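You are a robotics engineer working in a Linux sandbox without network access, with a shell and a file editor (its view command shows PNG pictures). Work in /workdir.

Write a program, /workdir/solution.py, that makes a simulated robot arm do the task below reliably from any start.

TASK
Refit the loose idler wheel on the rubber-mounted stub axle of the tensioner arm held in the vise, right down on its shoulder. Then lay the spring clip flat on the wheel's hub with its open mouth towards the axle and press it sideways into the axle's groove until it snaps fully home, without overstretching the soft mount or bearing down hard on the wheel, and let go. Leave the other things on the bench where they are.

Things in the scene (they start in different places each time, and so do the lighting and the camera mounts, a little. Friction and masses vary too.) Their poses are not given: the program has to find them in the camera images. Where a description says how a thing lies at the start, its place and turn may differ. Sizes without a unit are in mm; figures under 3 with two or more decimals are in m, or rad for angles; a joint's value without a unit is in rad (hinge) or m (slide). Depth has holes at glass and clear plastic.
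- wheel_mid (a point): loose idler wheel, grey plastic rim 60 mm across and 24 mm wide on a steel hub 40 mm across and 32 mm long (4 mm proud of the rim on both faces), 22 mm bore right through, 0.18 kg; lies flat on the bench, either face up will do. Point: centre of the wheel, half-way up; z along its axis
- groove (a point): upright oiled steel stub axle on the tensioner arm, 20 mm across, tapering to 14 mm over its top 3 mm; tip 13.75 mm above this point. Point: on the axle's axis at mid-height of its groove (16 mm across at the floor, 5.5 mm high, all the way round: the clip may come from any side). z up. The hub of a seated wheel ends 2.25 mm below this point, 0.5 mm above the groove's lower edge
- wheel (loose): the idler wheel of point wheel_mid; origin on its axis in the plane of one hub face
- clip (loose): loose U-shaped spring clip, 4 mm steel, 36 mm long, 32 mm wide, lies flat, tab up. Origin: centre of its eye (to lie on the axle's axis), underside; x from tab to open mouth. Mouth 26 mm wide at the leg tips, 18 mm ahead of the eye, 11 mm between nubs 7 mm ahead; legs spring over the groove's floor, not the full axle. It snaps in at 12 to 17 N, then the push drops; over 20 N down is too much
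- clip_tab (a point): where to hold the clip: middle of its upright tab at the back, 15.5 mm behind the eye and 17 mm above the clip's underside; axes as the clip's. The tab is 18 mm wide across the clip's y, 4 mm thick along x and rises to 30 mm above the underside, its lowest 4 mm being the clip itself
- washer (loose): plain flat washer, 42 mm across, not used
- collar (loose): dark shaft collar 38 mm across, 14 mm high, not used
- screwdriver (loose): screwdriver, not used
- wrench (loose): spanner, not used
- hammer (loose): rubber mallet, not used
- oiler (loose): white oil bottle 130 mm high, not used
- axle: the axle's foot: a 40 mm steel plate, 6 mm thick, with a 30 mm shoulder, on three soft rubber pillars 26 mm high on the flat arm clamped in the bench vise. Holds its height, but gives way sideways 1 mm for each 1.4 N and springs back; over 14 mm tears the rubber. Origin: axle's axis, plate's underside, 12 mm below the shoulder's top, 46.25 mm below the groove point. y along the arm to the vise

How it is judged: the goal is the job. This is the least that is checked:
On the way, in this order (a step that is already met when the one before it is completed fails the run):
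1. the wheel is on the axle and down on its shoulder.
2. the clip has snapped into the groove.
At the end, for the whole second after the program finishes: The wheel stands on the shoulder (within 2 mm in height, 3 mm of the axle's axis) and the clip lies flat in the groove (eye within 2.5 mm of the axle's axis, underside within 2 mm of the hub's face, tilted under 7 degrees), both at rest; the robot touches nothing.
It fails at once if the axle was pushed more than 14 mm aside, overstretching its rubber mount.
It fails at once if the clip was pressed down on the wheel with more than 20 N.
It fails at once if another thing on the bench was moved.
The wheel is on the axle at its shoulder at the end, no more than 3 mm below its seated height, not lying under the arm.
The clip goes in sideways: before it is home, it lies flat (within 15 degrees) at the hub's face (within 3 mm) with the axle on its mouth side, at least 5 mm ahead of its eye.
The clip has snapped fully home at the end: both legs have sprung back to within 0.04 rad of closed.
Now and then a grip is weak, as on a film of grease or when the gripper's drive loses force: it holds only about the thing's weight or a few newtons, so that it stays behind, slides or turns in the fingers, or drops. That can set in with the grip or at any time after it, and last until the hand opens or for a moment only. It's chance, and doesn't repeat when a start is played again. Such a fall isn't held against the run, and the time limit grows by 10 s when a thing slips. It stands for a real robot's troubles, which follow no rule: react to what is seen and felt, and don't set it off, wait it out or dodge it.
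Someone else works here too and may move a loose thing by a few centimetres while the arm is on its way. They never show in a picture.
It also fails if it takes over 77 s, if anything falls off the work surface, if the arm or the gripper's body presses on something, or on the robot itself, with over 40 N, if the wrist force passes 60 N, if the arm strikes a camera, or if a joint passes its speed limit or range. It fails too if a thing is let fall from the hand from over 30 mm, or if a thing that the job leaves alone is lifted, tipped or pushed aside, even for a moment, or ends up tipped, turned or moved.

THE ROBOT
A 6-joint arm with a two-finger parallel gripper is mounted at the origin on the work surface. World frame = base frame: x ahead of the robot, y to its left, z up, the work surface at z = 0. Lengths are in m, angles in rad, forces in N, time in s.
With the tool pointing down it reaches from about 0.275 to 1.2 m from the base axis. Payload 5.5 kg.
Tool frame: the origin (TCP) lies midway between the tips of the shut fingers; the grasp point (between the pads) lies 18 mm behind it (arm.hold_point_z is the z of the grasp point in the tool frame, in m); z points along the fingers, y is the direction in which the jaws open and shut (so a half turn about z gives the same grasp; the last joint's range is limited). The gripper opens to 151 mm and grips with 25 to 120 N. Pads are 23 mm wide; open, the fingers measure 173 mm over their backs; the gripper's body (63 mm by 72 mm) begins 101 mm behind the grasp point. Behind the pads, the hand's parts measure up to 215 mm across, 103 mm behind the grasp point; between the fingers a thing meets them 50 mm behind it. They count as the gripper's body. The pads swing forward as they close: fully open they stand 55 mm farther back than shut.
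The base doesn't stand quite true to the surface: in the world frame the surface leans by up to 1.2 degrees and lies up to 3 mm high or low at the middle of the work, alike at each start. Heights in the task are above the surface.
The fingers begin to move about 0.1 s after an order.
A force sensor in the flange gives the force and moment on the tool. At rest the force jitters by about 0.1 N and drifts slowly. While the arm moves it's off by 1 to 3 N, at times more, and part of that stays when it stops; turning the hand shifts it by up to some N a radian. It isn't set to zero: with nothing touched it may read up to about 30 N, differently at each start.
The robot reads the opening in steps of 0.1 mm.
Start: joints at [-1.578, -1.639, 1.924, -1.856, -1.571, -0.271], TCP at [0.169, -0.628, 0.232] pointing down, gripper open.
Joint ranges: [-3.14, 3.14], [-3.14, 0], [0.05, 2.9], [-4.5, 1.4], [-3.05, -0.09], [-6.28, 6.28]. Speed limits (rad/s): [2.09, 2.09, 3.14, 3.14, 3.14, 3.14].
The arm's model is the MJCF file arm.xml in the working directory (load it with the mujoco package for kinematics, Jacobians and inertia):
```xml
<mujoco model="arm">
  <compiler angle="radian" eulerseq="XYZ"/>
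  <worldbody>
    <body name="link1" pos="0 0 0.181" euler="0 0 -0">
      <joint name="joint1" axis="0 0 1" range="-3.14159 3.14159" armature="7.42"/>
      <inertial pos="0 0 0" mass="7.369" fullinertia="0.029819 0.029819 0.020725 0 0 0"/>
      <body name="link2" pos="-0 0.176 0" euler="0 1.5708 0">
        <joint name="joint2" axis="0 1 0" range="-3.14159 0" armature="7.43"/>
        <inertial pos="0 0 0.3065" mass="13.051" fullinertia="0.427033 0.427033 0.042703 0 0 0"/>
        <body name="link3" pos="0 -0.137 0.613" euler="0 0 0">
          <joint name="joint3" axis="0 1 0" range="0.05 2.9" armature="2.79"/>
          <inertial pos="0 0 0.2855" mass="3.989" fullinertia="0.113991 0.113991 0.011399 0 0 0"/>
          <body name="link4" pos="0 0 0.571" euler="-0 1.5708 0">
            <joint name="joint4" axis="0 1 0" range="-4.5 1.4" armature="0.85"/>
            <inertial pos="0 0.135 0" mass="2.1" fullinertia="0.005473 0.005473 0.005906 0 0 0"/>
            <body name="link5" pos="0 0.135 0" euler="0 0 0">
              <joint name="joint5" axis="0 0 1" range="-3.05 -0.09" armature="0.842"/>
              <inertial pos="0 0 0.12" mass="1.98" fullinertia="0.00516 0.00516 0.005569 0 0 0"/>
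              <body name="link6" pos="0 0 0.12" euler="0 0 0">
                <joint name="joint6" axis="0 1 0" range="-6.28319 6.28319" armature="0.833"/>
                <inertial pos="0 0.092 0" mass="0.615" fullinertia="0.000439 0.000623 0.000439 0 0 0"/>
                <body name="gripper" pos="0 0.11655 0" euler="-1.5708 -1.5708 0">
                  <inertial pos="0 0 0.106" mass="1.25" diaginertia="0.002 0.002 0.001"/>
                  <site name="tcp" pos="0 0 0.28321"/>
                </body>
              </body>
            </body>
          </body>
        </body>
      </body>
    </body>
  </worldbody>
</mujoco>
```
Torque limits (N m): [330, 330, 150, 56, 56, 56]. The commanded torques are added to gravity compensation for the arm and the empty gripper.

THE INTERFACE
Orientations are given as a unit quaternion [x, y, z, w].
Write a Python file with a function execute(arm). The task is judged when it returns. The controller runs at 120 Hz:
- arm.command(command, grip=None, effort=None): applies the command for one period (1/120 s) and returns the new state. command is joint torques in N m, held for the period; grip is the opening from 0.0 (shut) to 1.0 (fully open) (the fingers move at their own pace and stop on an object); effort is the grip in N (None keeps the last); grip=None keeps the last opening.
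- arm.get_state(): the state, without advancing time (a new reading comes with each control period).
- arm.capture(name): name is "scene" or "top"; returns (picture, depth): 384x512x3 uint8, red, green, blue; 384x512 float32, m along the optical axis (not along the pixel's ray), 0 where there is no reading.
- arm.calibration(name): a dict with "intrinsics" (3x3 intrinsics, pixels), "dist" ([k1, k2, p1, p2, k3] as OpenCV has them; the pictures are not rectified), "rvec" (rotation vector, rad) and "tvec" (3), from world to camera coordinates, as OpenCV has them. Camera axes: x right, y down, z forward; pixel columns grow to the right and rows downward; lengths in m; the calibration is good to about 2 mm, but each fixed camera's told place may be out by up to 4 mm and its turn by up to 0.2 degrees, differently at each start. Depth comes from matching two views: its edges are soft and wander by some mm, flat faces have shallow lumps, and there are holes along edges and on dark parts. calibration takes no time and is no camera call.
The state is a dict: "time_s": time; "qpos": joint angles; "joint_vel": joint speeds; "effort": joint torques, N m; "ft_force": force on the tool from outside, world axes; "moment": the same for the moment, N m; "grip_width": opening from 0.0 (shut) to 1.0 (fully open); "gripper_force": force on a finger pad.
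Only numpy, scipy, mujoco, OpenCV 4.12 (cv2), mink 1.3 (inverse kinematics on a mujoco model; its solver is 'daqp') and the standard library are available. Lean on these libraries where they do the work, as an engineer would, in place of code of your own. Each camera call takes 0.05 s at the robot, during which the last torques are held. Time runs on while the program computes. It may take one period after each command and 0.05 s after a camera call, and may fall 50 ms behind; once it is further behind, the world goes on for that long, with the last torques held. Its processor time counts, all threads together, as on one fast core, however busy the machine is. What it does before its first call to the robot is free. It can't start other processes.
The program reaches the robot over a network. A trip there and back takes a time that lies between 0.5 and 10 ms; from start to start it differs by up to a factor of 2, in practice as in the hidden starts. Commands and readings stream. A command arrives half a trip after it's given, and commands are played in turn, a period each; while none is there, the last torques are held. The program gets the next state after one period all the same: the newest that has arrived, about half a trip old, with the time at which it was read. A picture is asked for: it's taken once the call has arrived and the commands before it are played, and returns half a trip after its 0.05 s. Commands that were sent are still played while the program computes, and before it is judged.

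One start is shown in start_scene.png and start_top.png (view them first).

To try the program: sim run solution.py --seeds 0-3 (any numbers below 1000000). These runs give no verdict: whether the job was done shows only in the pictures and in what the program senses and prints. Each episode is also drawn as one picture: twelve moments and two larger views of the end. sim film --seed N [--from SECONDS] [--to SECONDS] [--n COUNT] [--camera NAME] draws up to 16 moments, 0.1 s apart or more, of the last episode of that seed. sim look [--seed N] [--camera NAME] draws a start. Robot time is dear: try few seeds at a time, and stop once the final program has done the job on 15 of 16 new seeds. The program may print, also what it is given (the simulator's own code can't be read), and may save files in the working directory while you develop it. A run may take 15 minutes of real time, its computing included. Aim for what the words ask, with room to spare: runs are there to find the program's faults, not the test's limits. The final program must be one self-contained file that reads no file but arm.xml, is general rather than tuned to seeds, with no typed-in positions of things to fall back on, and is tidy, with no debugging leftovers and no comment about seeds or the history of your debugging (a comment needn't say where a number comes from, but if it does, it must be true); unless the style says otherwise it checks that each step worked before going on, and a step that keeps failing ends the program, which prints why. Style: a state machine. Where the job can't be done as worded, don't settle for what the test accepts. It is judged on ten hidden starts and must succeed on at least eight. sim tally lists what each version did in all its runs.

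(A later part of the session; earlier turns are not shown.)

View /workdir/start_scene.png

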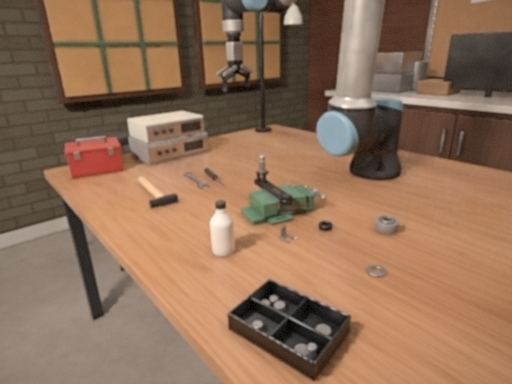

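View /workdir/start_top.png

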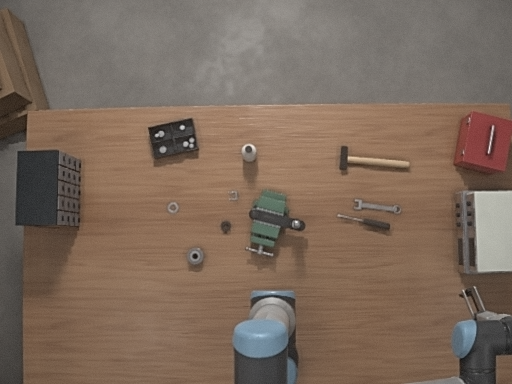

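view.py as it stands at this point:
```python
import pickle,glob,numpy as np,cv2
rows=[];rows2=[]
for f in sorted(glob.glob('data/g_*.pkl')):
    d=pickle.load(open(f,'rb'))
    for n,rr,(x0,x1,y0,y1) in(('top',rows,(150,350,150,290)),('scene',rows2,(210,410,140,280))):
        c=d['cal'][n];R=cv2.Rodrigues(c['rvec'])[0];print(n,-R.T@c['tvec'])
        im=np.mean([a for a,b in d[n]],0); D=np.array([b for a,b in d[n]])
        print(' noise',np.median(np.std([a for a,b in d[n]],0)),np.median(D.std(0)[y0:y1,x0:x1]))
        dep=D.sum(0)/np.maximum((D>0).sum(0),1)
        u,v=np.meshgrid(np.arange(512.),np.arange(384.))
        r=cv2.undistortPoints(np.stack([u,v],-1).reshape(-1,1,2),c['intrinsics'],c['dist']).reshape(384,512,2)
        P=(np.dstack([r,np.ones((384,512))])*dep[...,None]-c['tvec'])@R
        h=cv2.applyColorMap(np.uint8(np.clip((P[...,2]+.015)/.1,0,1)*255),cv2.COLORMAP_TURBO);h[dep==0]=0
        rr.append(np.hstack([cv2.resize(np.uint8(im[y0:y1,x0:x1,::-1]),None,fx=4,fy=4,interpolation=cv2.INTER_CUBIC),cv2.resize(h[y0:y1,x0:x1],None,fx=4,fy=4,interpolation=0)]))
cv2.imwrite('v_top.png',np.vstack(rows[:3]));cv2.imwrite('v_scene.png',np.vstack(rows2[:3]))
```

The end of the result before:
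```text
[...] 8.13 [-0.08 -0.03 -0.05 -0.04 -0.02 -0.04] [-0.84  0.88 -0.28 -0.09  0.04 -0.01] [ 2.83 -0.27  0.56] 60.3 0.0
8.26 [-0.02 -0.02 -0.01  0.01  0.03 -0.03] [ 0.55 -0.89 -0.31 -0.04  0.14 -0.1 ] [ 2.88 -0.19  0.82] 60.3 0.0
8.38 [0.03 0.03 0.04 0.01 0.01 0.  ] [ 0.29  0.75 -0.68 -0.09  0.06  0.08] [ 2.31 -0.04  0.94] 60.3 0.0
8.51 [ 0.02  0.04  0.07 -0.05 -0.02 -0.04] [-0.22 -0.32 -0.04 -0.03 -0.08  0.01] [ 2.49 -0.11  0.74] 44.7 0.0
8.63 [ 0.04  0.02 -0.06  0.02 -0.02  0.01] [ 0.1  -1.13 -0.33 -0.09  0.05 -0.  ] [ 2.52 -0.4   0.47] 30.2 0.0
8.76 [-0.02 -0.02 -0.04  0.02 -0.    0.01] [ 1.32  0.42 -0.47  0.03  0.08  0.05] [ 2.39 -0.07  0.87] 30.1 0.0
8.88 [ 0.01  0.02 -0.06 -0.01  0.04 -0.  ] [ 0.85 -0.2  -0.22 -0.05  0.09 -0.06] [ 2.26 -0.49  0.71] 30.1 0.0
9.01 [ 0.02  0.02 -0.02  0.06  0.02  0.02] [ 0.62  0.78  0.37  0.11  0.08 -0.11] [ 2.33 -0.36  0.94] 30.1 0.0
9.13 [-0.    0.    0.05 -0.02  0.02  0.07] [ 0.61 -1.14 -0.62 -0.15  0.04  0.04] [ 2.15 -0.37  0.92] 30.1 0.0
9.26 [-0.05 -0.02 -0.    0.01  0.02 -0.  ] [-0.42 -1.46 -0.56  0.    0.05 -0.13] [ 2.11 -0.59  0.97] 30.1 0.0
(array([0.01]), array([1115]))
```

```bash
cd /workdir; cat > part_vision.py <<'E'
"""Refit an idler wheel on a soft-mounted stub axle and secure it with a spring clip.

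The cameras find the parts to a few millimetres. The hand then feels the axle, which gives its
exact place and the top camera's offset. Both fits are made under force control.
"""
from dataclasses import dataclass

import cv2
import mink
import mujoco
import numpy as np
from scipy import ndimage, optimize
from scipy.spatial.transform import Rotation

MM = 1e-3
DT = 1 / 120

# The parts.
WHEEL_RADIUS = 30 * MM
HUB_LENGTH = 32 * MM
RIM_TOP = 28 * MM
AXLE_RADIUS = 10 * MM
SHOULDER_RADIUS = 15 * MM
SHOULDER_TO_TIP = 48 * MM
MOUNT_STIFFNESS = 1.4 / MM
CLIP_THICKNESS = 4 * MM
TAB_BEHIND_EYE = 15.5 * MM
TAB_TOP = 30 * MM
TAB_THICKNESS = 4 * MM
# Outlines in the clip's frame.
_HALF_CLIP = np.array([(-18, 9), (-16, 16), (18, 16), (18, 13), (7, 7), (3, 11), (-9, 11)])
CLIP_OUTLINE = np.vstack([_HALF_CLIP, _HALF_CLIP[::-1] * (1, -1)]) * MM
TAB_OUTLINE = np.array([(-17.5, -9), (-13.5, -9), (-13.5, 9), (-17.5, 9)]) * MM


class StepFailed(Exception):
    """The job cannot go on."""


def heading(yaw):
    return np.array([np.cos(yaw), np.sin(yaw)])


def turned(points, yaw):
    return points @ np.array([heading(yaw), heading(yaw + np.pi / 2)])


def wrap(angle, period=2 * np.pi):
    return (angle + period / 2) % period - period / 2


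def square_grid(half, step):
    ticks = np.arange(-round(half / step), round(half / step) + 1) * step
    return np.stack(np.meshgrid(ticks, ticks, indexing="ij"), -1)


def length(vectors):
    return np.linalg.norm(vectors, axis=-1)


# --------------------------------------------------------------------------------------- vision

# The bench in front of the robot, as a map with rows along x and columns along y.
CELL = 3 * MM
MAP = np.stack(np.meshgrid(np.arange(0.15, 1.0, CELL), np.arange(-0.6, 0.7, CELL), indexing="ij"), -1)
IN_REACH = (length(MAP) > 0.28) & (length(MAP) < 1.1)


class Camera:
    """A fixed camera, in a frame that can be turned and shifted once more is known."""

    def __init__(self, calibration):
        self.matrix = np.asarray(calibration["intrinsics"], float)
        self.dist = np.asarray(calibration["dist"], float)
        self.rotation = Rotation.from_rotvec(np.ravel(calibration["rvec"])).as_matrix()
        self.centre = -self.rotation.T @ np.ravel(calibration["tvec"])
        pixels = np.stack(np.meshgrid(np.arange(512.0), np.arange(384.0)), -1)
        rays = cv2.undistortPoints(pixels.reshape(-1, 1, 2), self.matrix, self.dist)
        self.rays = np.dstack([rays.reshape(384, 512, 2), np.ones((384, 512))])

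    def points(self, depth):
        return (self.rays * depth[..., None]) @ self.rotation + self.centre

    def sample(self, image, xy, z, interpolation=cv2.INTER_CUBIC):
        """The image as it falls on a grid of places at height z."""
        local = (np.dstack([xy, np.full(xy.shape[:2], z)]) - self.centre) @ self.rotation.T
        u, v = local[..., 0] / local[..., 2], local[..., 1] / local[..., 2]
        k1, k2, p1, p2, k3 = self.dist
        r2 = u * u + v * v
        radial = 1 + r2 * (k1 + r2 * (k2 + r2 * k3))
        column = self.matrix[0, 0] * (u * radial + 2 * p1 * u * v + p2 * (r2 + 2 * u * u)) + self.matrix[0, 2]
        row = self.matrix[1, 1] * (v * radial + 2 * p2 * u * v + p1 * (r2 + 2 * v * v)) + self.matrix[1, 2]
        return cv2.remap(np.float32(image), np.float32(column), np.float32(row), interpolation,
                         borderMode=cv2.BORDER_REPLICATE)

    def parallax(self, xy, z):
        """How far a point seems to shift in the plane z for each unit of height above it."""
        return (xy - self.centre[:2]) / (self.centre[2] - z)


class View:
    """The mean of some frames of one camera. Points are NaN where there is no depth."""

    def __init__(self, camera, frames):
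        self.camera = camera
        self.image = np.mean([picture for picture, _ in frames], axis=0, dtype=np.float32)
        depths = np.array([depth for _, depth in frames])
        count = (depths > 0).sum(0)
        self.depth = np.where(count > 0, depths.sum(0) / np.maximum(count, 1), np.nan)

    def points(self):
        return self.camera.points(self.depth)

    def bench_plane(self):
        """Coefficients of the bench, z = a x + b y + c."""
        p = self.points()[::3, ::3].reshape(-1, 3)
        p = p[(np.abs(p[:, 2]) < 0.04) & (p[:, 0] > 0.1) & (length(p[:, :2]) < 0.95)]
        design = np.c_[p[:, :2], np.ones(len(p))]
        inside = np.ones(len(p), bool)
        for tolerance in (15 * MM, 8 * MM, 6 * MM, 5 * MM):
            plane = np.linalg.lstsq(design[inside], p[inside, 2], rcond=None)[0]
            inside = np.abs(design @ plane - p[:, 2]) < tolerance
        return plane

    def cloud(self):
        """The points, with z as the height above the bench that this view sees."""
        p = self.points()
        a, b, c = self.bench_plane()
        p[..., 2] -= a * p[..., 0] + b * p[..., 1] + c
        return p


def height_map(cloud):
    """The highest point in each cell of MAP."""
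    p = cloud[cloud[..., 2] > 0]
    index = np.rint((p[:, :2] - MAP[0, 0]) / CELL).astype(int)
    inside = np.all((index >= 0) & (index < MAP.shape[:2]), axis=1)
    heights = np.zeros(MAP.shape[:2], np.float32)
    np.maximum.at(heights, tuple(index[inside].T), np.float32(p[inside, 2]))
    return heights


def ring_mean(values, inner, outer):
    radius = length(square_grid(outer, CELL))
    kernel = np.float32((radius >= inner) & (radius <= outer))
    return cv2.filter2D(np.float32(values), -1, kernel / kernel.sum())


def peaks(score, least, count):
    """Cells of the best local maxima of a map."""
    cells = np.argwhere((score == cv2.dilate(score, np.ones((11, 11)))) & (score > least) & IN_REACH)
    chosen = []
    for cell in sorted(map(tuple, cells), key=lambda cell: -score[cell]):
        if all(length(MAP[cell] - MAP[other]) > 15 * MM for other in chosen):
            chosen.append(cell)
            if len(chosen) == count:
                break
    return chosen


def silhouette(polygons, half, step):
    """How much of each cell of square_grid(half, step) the polygons cover."""
    size, fine = 2 * round(half / step) + 1, 6
    canvas = np.zeros((size * fine, size * fine), np.uint8)
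    for polygon in polygons:
        corners = (polygon[:, ::-1] / step + size / 2) * fine - 0.5
        cv2.fillPoly(canvas, [np.int32(np.rint(corners * 16))], 255, shift=4)
    return cv2.resize(canvas, (size, size), interpolation=cv2.INTER_AREA) * np.float32(1 / 255)


def swept(polygon, shift):
    return cv2.convexHull(np.float32(np.vstack([polygon, polygon + shift])))[:, 0]


def blurred(values, sigma):
    return cv2.GaussianBlur(values, (0, 0), sigma)


def minimise(cost, start, steps, evaluations):
    """Simplex search, with each parameter scaled by its first step."""
    simplex = np.vstack([np.zeros(len(start)), np.eye(len(start))])
    result = optimize.minimize(lambda u: cost(start + u * steps), simplex[0], method="Nelder-Mead",
                               options=dict(initial_simplex=simplex, maxfev=evaluations, xatol=0.05))
    return start + result.x * steps, result.fun


@dataclass
class Clip:
    eye: np.ndarray
    yaw: float
    score: float

    @property
    def tab(self):
        return self.eye - TAB_BEHIND_EYE * heading(self.yaw)


class Survey:
    """What both cameras show at one moment."""

    def __init__(self, top, scene):
        self.top, self.scene = top, scene
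        self.top_cloud, self.scene_cloud = top.cloud(), scene.cloud()
        self.heights = cv2.medianBlur(
            cv2.morphologyEx(height_map(self.top_cloud), cv2.MORPH_CLOSE, np.ones((3, 3))), 3)
        self.side_heights = height_map(self.scene_cloud)

    def find_axle(self):
        """The axle's tip: the top of a slim post that stands on something raised."""
        raised = ring_mean((self.heights > 0.04) & (self.heights < 0.11), 32 * MM, 60 * MM)
        posts = blurred(np.where(self.heights < 0.25, self.heights, 0), 1.5)
        for cell in peaks(posts, 0.10, 8):
            xy = MAP[cell]
            side = self.scene_cloud[(length(self.scene_cloud[..., :2] - xy) < 30 * MM)
                                    & (self.scene_cloud[..., 2] > 0.10)]
            if raised[cell] < 0.06 or ring_mean(self.heights > 0.11, 35 * MM, 60 * MM)[cell] > 0.1 or len(side) < 15:
                continue
            tip = np.sort(side[:, 2])[-3]
            return np.r_[self._shoulder_centre(xy, tip - SHOULDER_TO_TIP), tip]
        return None

    def _shoulder_centre(self, xy, z):
        """Match the bright shoulder and the axle on it against the dark plate."""
        camera, step = self.top.camera, 0.5 * MM
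        patch = camera.sample(self.top.image.mean(2), xy + square_grid(30 * MM, step), z)
        middle = patch[length(square_grid(30 * MM, step)) < 20 * MM]
        patch = np.clip(patch, *np.float32(np.percentile(middle, [15, 65])))
        circle = heading(np.linspace(0, 2 * np.pi, 32, endpoint=False)).T
        lean = camera.parallax(xy, z) * (SHOULDER_TO_TIP - 3 * MM)
        shape = silhouette([circle * SHOULDER_RADIUS, swept(circle * AXLE_RADIUS, lean)], 20 * MM, step)
        mask = np.float32(length(square_grid(20 * MM, step)) < 19 * MM)
        match = cv2.matchTemplate(patch, blurred(shape, 2 * MM / step), cv2.TM_CCOEFF_NORMED, mask=mask)
        return xy + square_grid(10 * MM, step).reshape(-1, 2)[np.nanargmax(match)]

    def find_wheel(self):
        """The axis of the wheel where it lies flat on the bench."""
        rim = ring_mean(np.abs(self.heights - RIM_TOP) < 12 * MM, 12 * MM, 24 * MM)
        around = ring_mean(self.heights > 16 * MM, 36 * MM, 45 * MM)
        found = peaks(blurred(rim - around, 1), 0.6, 1)
        return self.wheel_centre(MAP[found[0]], HUB_LENGTH) if found else None

    def wheel_centre(self, xy, z):
        """The point that the edges of bore, hub and rim all face."""
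        offsets = square_grid(30 * MM, MM)
        brightness = np.log(self.top.image.mean(2) + 60)
        weight = np.clip((26 * MM - length(offsets)) / (3 * MM), 0, 1)
        for _ in range(4):
            gx, gy = np.gradient(blurred(self.top.camera.sample(brightness, xy + offsets, z), 1))
            across = (np.dstack([gy, -gx]) * weight[..., None]).reshape(-1, 2)
            xy = xy + np.linalg.lstsq(across, (across * offsets.reshape(-1, 2)).sum(1), rcond=None)[0]
        return xy

    def _greyness(self, xy):
        """0 on wood, rising towards 1 on bare metal."""
        colour = self.top.camera.sample(self.top.image, xy, CLIP_THICKNESS)
        ratio = colour[..., 2] / np.maximum(colour[..., 0], 1)
        wood = np.median(ratio)
        return (ratio - wood) / (1 - wood)

    def _clip_shapes(self, centre, offset, yaw):
        rise = self.top.camera.parallax(centre, 0) * (TAB_TOP - CLIP_THICKNESS)
        return [turned(CLIP_OUTLINE, yaw) + offset, swept(turned(TAB_OUTLINE, yaw) + offset, rise)]

    def clip_candidates(self):
        grey = np.clip(self._greyness(MAP), -0.1, 0.5)
        spots = ring_mean(grey, 0, 20 * MM) - ring_mean(grey, 27 * MM, 36 * MM)
        spots[ring_mean(self.heights > 18 * MM, 0, 27 * MM) > 0.15] = 0
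        return [self._match_clip(MAP[cell]) for cell in peaks(spots, 0.05, 10)]

    def _match_clip(self, xy):
        """The best match of the clip's outline near a place."""
        step = 2 * MM
        patch = np.maximum(self._greyness(xy + square_grid(42 * MM, step)), -0.03)
        shifts = square_grid(12 * MM, step).reshape(-1, 2)
        matches = []
        for yaw in np.radians(np.arange(0, 360, 15)):
            shape = blurred(silhouette(self._clip_shapes(xy, 0, yaw), 30 * MM, step), 3.5 * MM / step)
            match = cv2.matchTemplate(patch, shape, cv2.TM_CCOEFF_NORMED)
            matches.append(Clip(xy + shifts[match.argmax()], yaw, match.max()))
        return max(matches, key=lambda clip: clip.score)
E
cat > tv.py <<'E'
import pickle,glob,time
from part_vision import *
np.set_printoptions(precision=1,suppress=True,linewidth=200)
T=[]
for f in sorted(glob.glob('data/g_*.pkl')):
    d=pickle.load(open(f,'rb'));C={n:Camera(d['cal'][n]) for n in d['cal']};t=time.process_time()
    S=Survey(*[View(C[n],d[n][:3]) for n in('top','scene')]);t1=time.process_time()
    a=S.find_axle();w=S.find_wheel();t2=time.process_time();cs=sorted(S.clip_candidates(),key=lambda c:-c.score);t3=time.process_time()
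    P=S.scene_cloud
    sa=P[(length(P[...,:2]-a[:2])<.03)&(P[...,2]>a[2]-.04)];sw=P[(length(P[...,:2]-w)<.045)&(P[...,2]>.025)]
    c=cs[0];st=P[(length(P[...,:2]-c.tab)<.02)&(P[...,2]>.012)]
    print(a*1e3,w*1e3,(np.median(sa,0)-a)[:2]*1e3,(sw.mean(0)[:2]-w)*1e3,len(st),(st.mean(0)[:2]-c.tab)*1e3,[(round(float(c.score),2),int(1e3*S.side_heights[length(MAP-c.tab)<.018].max())) for c in cs[:4]],'%.2f %.2f %.2f'%(t1-t,t2-t1,t3-t2))
    g=square_grid(.033,.00033);tc=C['top']
    A=np.uint8(np.clip(tc.sample(S.top.image,a[:2]+g,a[2]-.048),0,255));cv2.circle(A,(100,100),45,(255,0,0))
    W=np.uint8(np.clip(tc.sample(S.top.image,w+g,.03),0,255));cv2.circle(W,(100,100),60,(255,0,0));cv2.circle(W,(100,100),90,(255,0,0))
    K=np.uint8(np.clip(tc.sample(S.top.image,c.eye+turned(g,c.yaw),.004),0,255));G=np.uint8(np.clip(np.dstack([S._greyness(c.eye+turned(g,c.yaw))]*3)*300+40,0,255))
    cv2.polylines(G,[np.int32(CLIP_OUTLINE[:,::-1]/.00033+100)],True,(255,0,0))
    T.append(np.hstack([A,W,K,G])[...,::-1])
cv2.imwrite('v.png',np.vstack([np.hstack(T[k:k+2]) for k in range(0,16,2)]))
E
OMP_NUM_THREADS=1 python tv.py
```

View /workdir/v.png

```text
[684.    1.5 150.4] [540.6 293.7] [ 9.3 -0.8] [11.2 -1.4] 19 [ 3.6 -9.4] [(0.92, 22), (0.83, 4), (0.83, 7), (0.78, 15)] 0.11 0.08 0.17
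[ 643.  -244.5  148.6] [397.7 332.4] [5. 2.] [4.3 3.1] 43 [-2.  -1.5] [(0.87, 26), (0.84, 3), (0.83, 49), (0.63, 14)] 0.11 0.08 0.17
[ 582.5 -212.   146.8] [610.  206.4] [2.2 6. ] [ 6.7 10.1] 55 [-3.1  4.6] [(0.93, 24), (0.83, 4), (0.81, 13), (0.79, 4)] 0.08 0.06 0.15
[571.  -84.5 145.5] [591.4 176.1] [8.4 8.7] [11.2  7. ] 65 [1.4 3.6] [(0.93, 25), (0.83, 6), (0.81, 6), (0.69, 6)] 0.08 0.07 0.14
[480.5 -48.  147.9] [473.  446.4] [ 7.  -2.4] [8.1 0. ] 16 [-2.2 -7. ] [(0.89, 22), (0.83, 4), (0.81, 7), (0.75, 13)] 0.09 0.07 0.15
[681.5 -97.5 150.4] [604.  196.2] [9.5 4. ] [10.3  4.2] 54 [-0.6  1.1] [(0.94, 26), (0.85, 4), (0.8, 15), (0.7, 12)] 0.08 0.08 0.17
[526.5 -72.  141.6] [650.1 232.5] [0.9 7.3] [3.4 9. ] 57 [-2.2  4.8] [(0.91, 24), (0.83, 3), (0.81, 6), (0.8, 12)] 0.10 0.07 0.16
[ 502.  -216.   148.5] [578.2 317.5] [-5.3 -0.1] [2.1 2.7] 40 [-7.4 -1.4] [(0.92, 25), (0.84, 4), (0.82, 5), (0.76, 14)] 0.08 0.11 0.28
[507.  -53.  144.4] [544.9 352.8] [1.9 1. ] [ 8.1 -1.3] 0 [nan nan] [(0.89, 6), (0.83, 5), (0.82, 5), (0.79, 13)] 0.10 0.09 0.20
[636.  -13.  152.6] [582.8 343.6] [0.6 6.8] [4.9 2.7] 25 [-2.7 -3.1] [(0.94, 24), (0.83, 3), (0.74, 13), (0.72, 9)] 0.11 0.09 0.20
[ 582.5 -148.   151.2] [558.9 139.3] [-2.5  2.8] [5.7 3.9] 40 [-1.2 -3.2] [(0.93, 24), (0.83, 5), (0.82, 7), (0.73, 11)] 0.08 0.06 0.14
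[ 628.  -115.   150.6] [570.8 141.4] [ 8.4 12.7] [12.8 15. ] 0 [nan nan] [(0.83, 3), (0.82, 9), (0.8, 16), (0.7, 9)] 0.11 0.09 0.20
[ 541.  -228.5  138.1] [479.  483.6] [10.2  3.8] [14.4  0.2] 8 [  0.6 -11.3] [(0.89, 20), (0.83, 38), (0.83, 4), (0.74, 12)] 0.09 0.07 0.15
[ 573.  -212.   146.1] [573.2 354.3] [-6.7  0.8] [-1.9 -0.3] 33 [-9.9  0.1] [(0.94, 25), (0.84, 4), (0.8, 12), (0.79, 9)] 0.10 0.07 0.14
[ 421.  -152.5  145.7] [473.6 351.4] [0.2 1.2] [4.2 3.5] 11 [-4.9 -5.6] [(0.91, 19), (0.83, 2), (0.81, 8), (0.74, 13)] 0.09 0.07 0.15
[647.  -75.5 149.8] [584.8 293.8] [10.   3.3] [13.9  2.9] 82 [ 5.8 -1.9] [(0.89, 26), (0.82, 3), (0.79, 55), (0.67, 9)] 0.08 0.06 0.13
/workdir/tv.py:12: RuntimeWarning: Mean of empty slice.
  print(a*1e3,w*1e3,(np.median(sa,0)-a)[:2]*1e3,(sw.mean(0)[:2]-w)*1e3,len(st),(st.mean(0)[:2]-c.tab)*1e3,[(round(float(c.score),2),int(1e3*S.side_heights[length(MAP-c.tab)<.018].max())) for c in cs[:4]],'%.2f %.2f %.2f'%(t1-t,t2-t1,t3-t2))
numpy/_core/_methods.py:136: RuntimeWarning: invalid value encountered in divide
  ret = um.true_divide(
```

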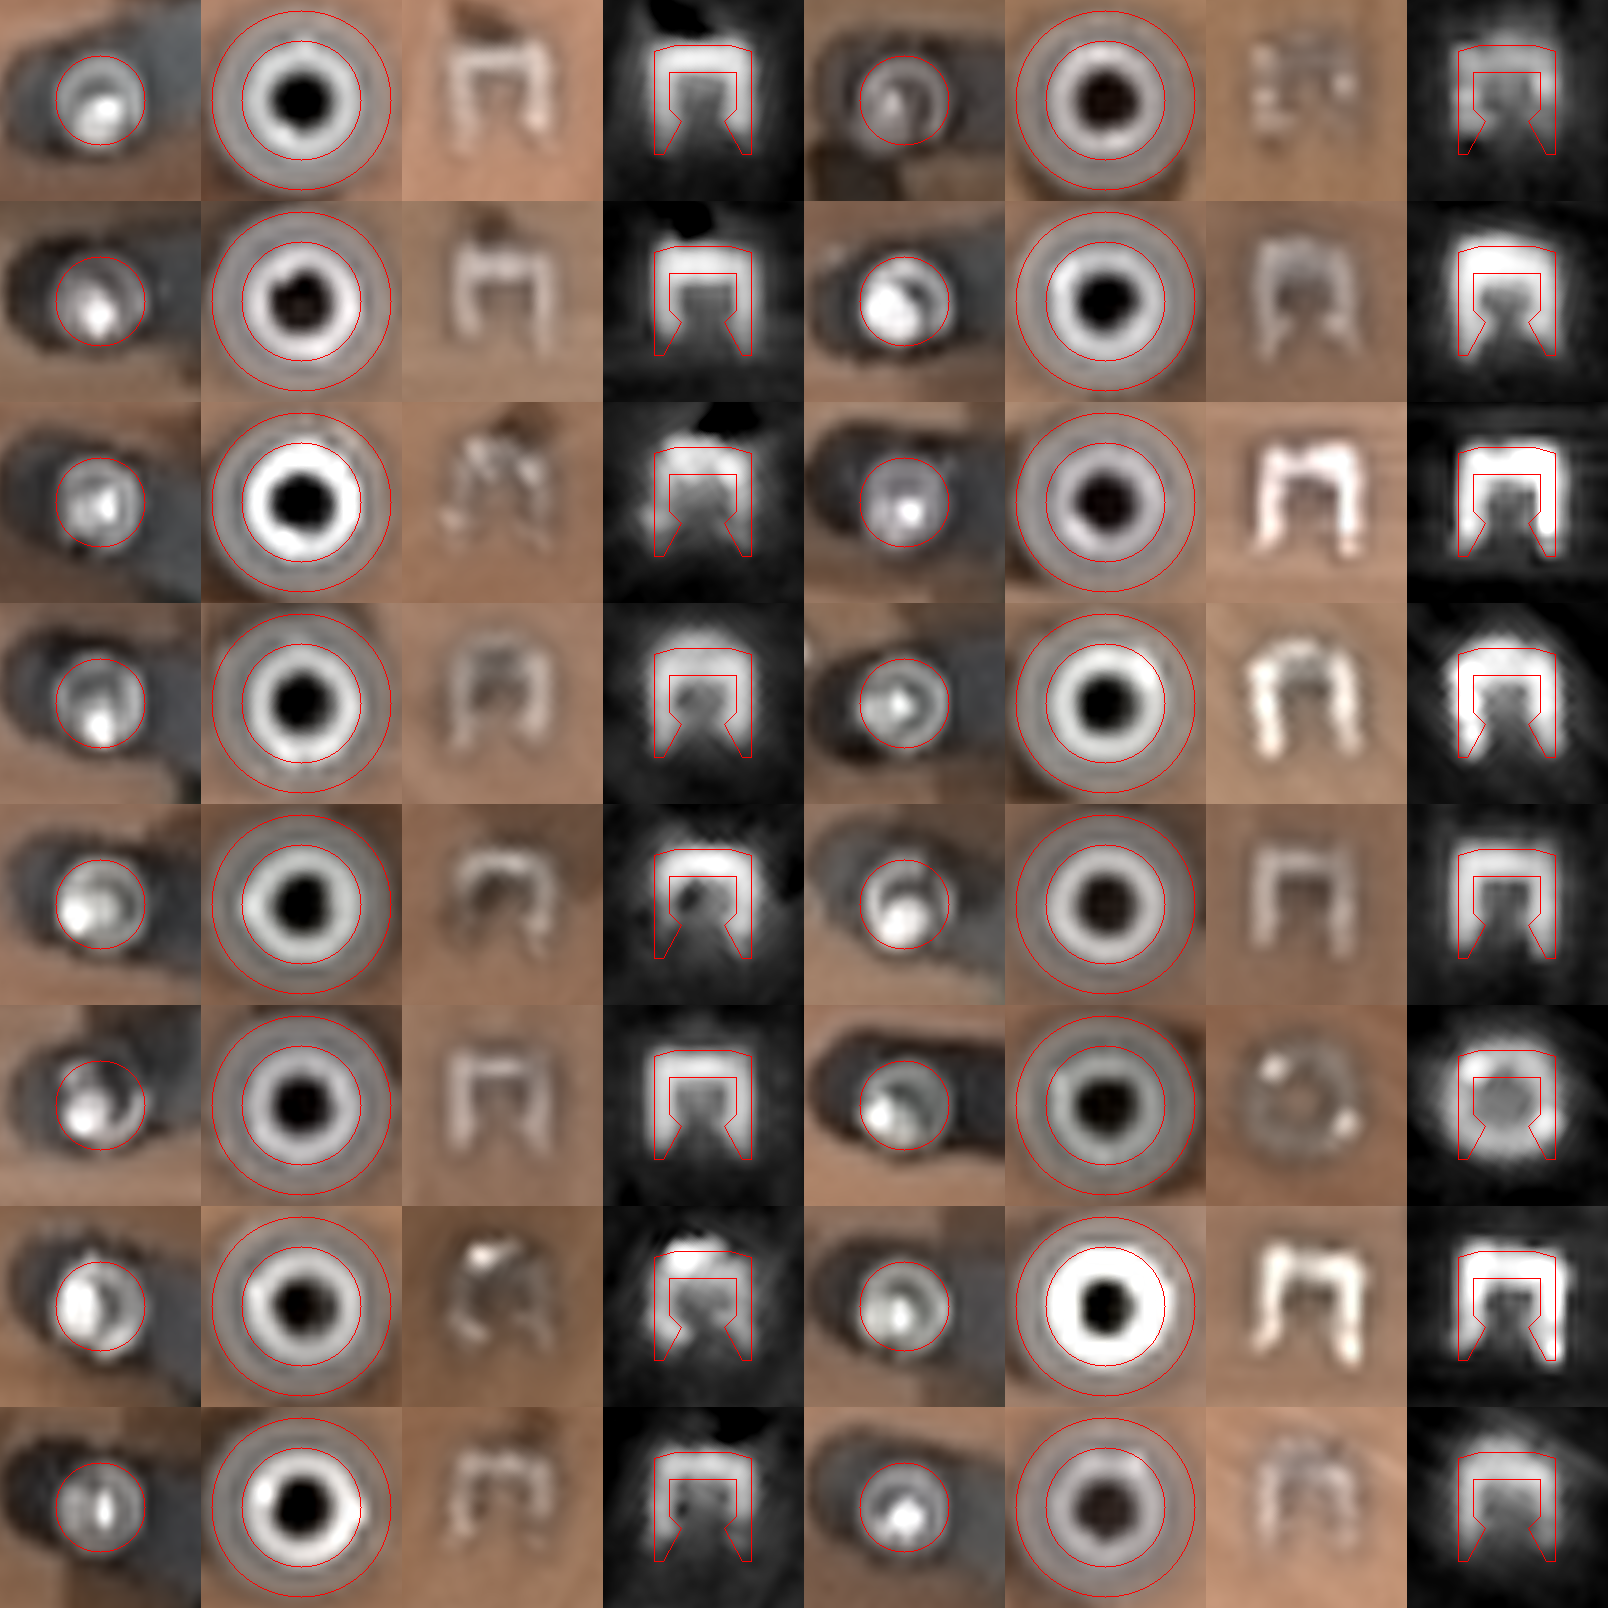

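```bash
cd /workdir; python - <<'E'
s=open('part_vision.py').read()
i=s.index('    def _greyness')
s=s[:i]+'''    def _metal(self, xy):
        """Near 0 on wood, lit or shaded, and rising on bare metal, bright or dark."""
        colour = self.top.camera.sample(self.top.image, xy, CLIP_THICKNESS)
        red, blue = np.maximum(colour[..., 0], 1), colour[..., 2]
        wood_ratio, wood_chroma = np.median(blue / red), max(np.median(red - blue), 1)
        greyness = (blue / red - wood_ratio) / max(1 - wood_ratio, 0.1)
        return 0.65 * greyness + 0.35 * (1 - (red - blue) / wood_chroma)

    def _clip_shapes(self, centre, offset, yaw):
        rise = self.top.camera.parallax(centre, 0) * (TAB_TOP - CLIP_THICKNESS)
        return [turned(CLIP_OUTLINE, yaw) + offset, swept(turned(TAB_OUTLINE, yaw) + offset, rise)]

    def clip_candidates(self):
        metal = np.clip(self._metal(MAP), -0.1, 0.4)
        spots = ring_mean(metal, 0, 20 * MM) - ring_mean(metal, 27 * MM, 33 * MM)
        spots[ring_mean(self.heights > 18 * MM, 0, 27 * MM) > 0.15] = 0
        return [self._match_clip(MAP[cell]) for cell in peaks(spots, 0.04, 14)]

    def find_clip(self):
        """The clip where it lies flat on the bench."""
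        best = max(self.clip_candidates(), key=lambda clip: clip.score, default=None)
        return self._refine_clip(best) if best and best.score > 0.8 else None

    def _match_clip(self, xy):
        """The best match of the clip's outline near a place.

        It scores higher if a closed ring matches worse, and if the scene camera sees a tab.
        """
        step, half = 2 * MM, 30 * MM
        patch = np.clip(self._metal(xy + square_grid(half + 12 * MM, step)), -0.03, 0.7)
        shifts = square_grid(12 * MM, step).reshape(-1, 2)

        def match(shape):
            return cv2.matchTemplate(patch, blurred(shape, 3.5 * MM / step), cv2.TM_CCOEFF_NORMED)

        yaws = np.radians(np.arange(0, 360, 20))
        matches = np.array([match(silhouette(self._clip_shapes(xy, 0, yaw), half, step)).ravel() for yaw in yaws])
        turn, shift = np.unravel_index(matches.argmax(), matches.shape)
        clip = Clip(xy + shifts[shift], yaws[turn], matches.max())
        radius = length(square_grid(half, step))
        ring = match(np.float32((radius > 10 * MM) & (radius < 20 * MM))).max()
        tab = self.side_heights[near(clip.tab, 18 * MM)].max(initial=0)
        clip.score += min(clip.score - ring, 0.03) + 0.05 * (17 * MM < tab < 34 * MM)
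        return clip

    def _refine_clip(self, clip):
        """Move the outline to where some mix of the colour channels reproduces it best."""
        step, half = 1.5 * MM, 30 * MM
        offsets = square_grid(half, step)
        inside = length(offsets) < half
        colour = self.top.camera.sample(self.top.image, clip.eye + offsets, CLIP_THICKNESS)
        channels = np.c_[colour[inside][:, [0, 2]], offsets[inside], np.ones(inside.sum())]
        basis = np.linalg.qr(channels)[0]

        def misfit(pose):
            shape = silhouette(self._clip_shapes(clip.eye, pose[:2], pose[2]), half, step)
            shape = blurred(shape, 3.7 * MM / step)[inside]
            return np.var(shape - basis @ (basis.T @ shape)) / np.var(shape)

        pose, self.misfit = minimise(misfit, np.array([0, 0, clip.yaw]), np.array([1.5 * MM, 1.5 * MM, 0.15]), 90)
        return Clip(clip.eye + pose[:2], pose[2], clip.score)
'''
s=s.replace('''def ring_mean(''','''def near(xy, half):
    """Index of the square of MAP around a place."""
    first, last = (np.maximum(np.rint((xy + side - MAP[0, 0]) / CELL).astype(int), 0) for side in (-half, half))
    return np.s_[first[0]:last[0] + 1, first[1]:last[1] + 1]


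def ring_mean(''',1)
open('part_vision.py','w').write(s)
t=open('tv.py').read().replace('c=cs[0];','c=S._refine_clip(cs[0]);').replace('_greyness','_metal').replace("a*1e3,w*1e3,(np.median(sa,0)-a)[:2]*1e3,","round(S.misfit,3),round(np.degrees(c.yaw-cs[0].yaw)),(c.eye-cs[0].eye)*1e3,")
open('tv.py','w').write(t)
E
OMP_NUM_THREADS=1 python tv.py 2>&1
```

View /workdir/v.png

```text
/workdir/tv.py:12: RuntimeWarning: Mean of empty slice.
  print(round(S.misfit,3),round(np.degrees(c.yaw-cs[0].yaw)),(c.eye-cs[0].eye)*1e3,(sw.mean(0)[:2]-w)*1e3,len(st),(st.mean(0)[:2]-c.tab)*1e3,[(round(float(c.score),2),int(1e3*S.side_heights[length(MAP-c.tab)<.018].max())) for c in cs[:4]],'%.2f %.2f %.2f'%(t1-t,t2-t1,t3-t2))
numpy/_core/_methods.py:136: RuntimeWarning: invalid value encountered in divide
  ret = um.true_divide(
0.116 9 [-0.5 -0.1] [11.2 -1.4] 19 [ 2.  -9.7] [(0.98, 22), (0.83, 7), (0.71, 15), (0.68, 4)] 0.10 0.07 0.13
0.249 14 [ 0.7 -0.7] [4.3 3.1] 43 [-1.5 -0.8] [(0.95, 26), (0.83, 49), (0.72, 11), (0.72, 3)] 0.08 0.05 0.11
0.132 0 [-0.  -0.1] [ 6.7 10.1] 53 [-3.4  4.1] [(0.99, 24), (0.81, 5), (0.76, 13), (0.71, 4)] 0.06 0.05 0.16
0.081 -2 [1.9 0.4] [11.2  7. ] 65 [1.8 2.3] [(0.99, 25), (0.82, 6), (0.71, 13), (0.7, 6)] 0.08 0.06 0.18
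0.187 7 [-1.8  0.5] [8.1 0. ] 16 [-2.  -6.8] [(0.97, 22), (0.81, 7), (0.74, 13), (0.71, 4)] 0.07 0.06 0.15
0.122 -3 [-0.1  1.1] [10.3  4.2] 54 [-0.5 -0.7] [(1.01, 26), (0.82, 15), (0.73, 12), (0.69, 10)] 0.05 0.05 0.13
0.202 8 [-0.7  0.2] [3.4 9. ] 57 [-0.9  4.2] [(0.97, 24), (0.81, 6), (0.76, 12), (0.7, 23)] 0.09 0.05 0.14
0.18 -8 [-0.9 -0.4] [2.1 2.7] 42 [-5.6 -2.1] [(0.98, 25), (0.81, 5), (0.72, 14), (0.7, 4)] 0.10 0.08 0.18
0.171 12 [-0.5  1.9] [ 8.1 -1.3] 0 [nan nan] [(0.91, 7), (0.83, 5), (0.72, 13), (0.68, 5)] 0.08 0.07 0.16
0.097 8 [ 1.  -0.7] [4.9 2.7] 25 [-3.2 -2.4] [(0.99, 24), (0.73, 9), (0.68, 3), (0.68, 13)] 0.10 0.07 0.18
0.138 10 [1.2 0.8] [5.7 3.9] 40 [-2.3 -4. ] [(0.98, 24), (0.83, 7), (0.71, 11), (0.7, 4)] 0.10 0.08 0.18
0.313 6 [-1.2  0.9] [12.8 15. ] 7 [-4.1 -2.2] [(0.86, 16), (0.82, 8), (0.71, 12), (0.7, 3)] 0.11 0.08 0.18
0.249 3 [-0.5  0.5] [14.4  0.2] 8 [  1.8 -11.3] [(0.97, 20), (0.84, 38), (0.71, 19), (0.7, 12)] 0.09 0.08 0.17
0.115 -6 [0.2 1. ] [-1.9 -0.3] 31 [-9.8 -2. ] [(1.0, 25), (0.81, 9), (0.7, 13), (0.67, 8)] 0.09 0.07 0.18
0.153 -4 [ 0.  -0.1] [4.2 3.5] 11 [-4. -5.] [(0.99, 19), (0.81, 8), (0.73, 13), (0.69, 2)] 0.07 0.07 0.15
0.196 10 [-1.3 -1.4] [13.9  2.9] 84 [ 6.8 -1. ] [(0.95, 26), (0.8, 55), (0.71, 9), (0.71, 13)] 0.08 0.07 0.18
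```

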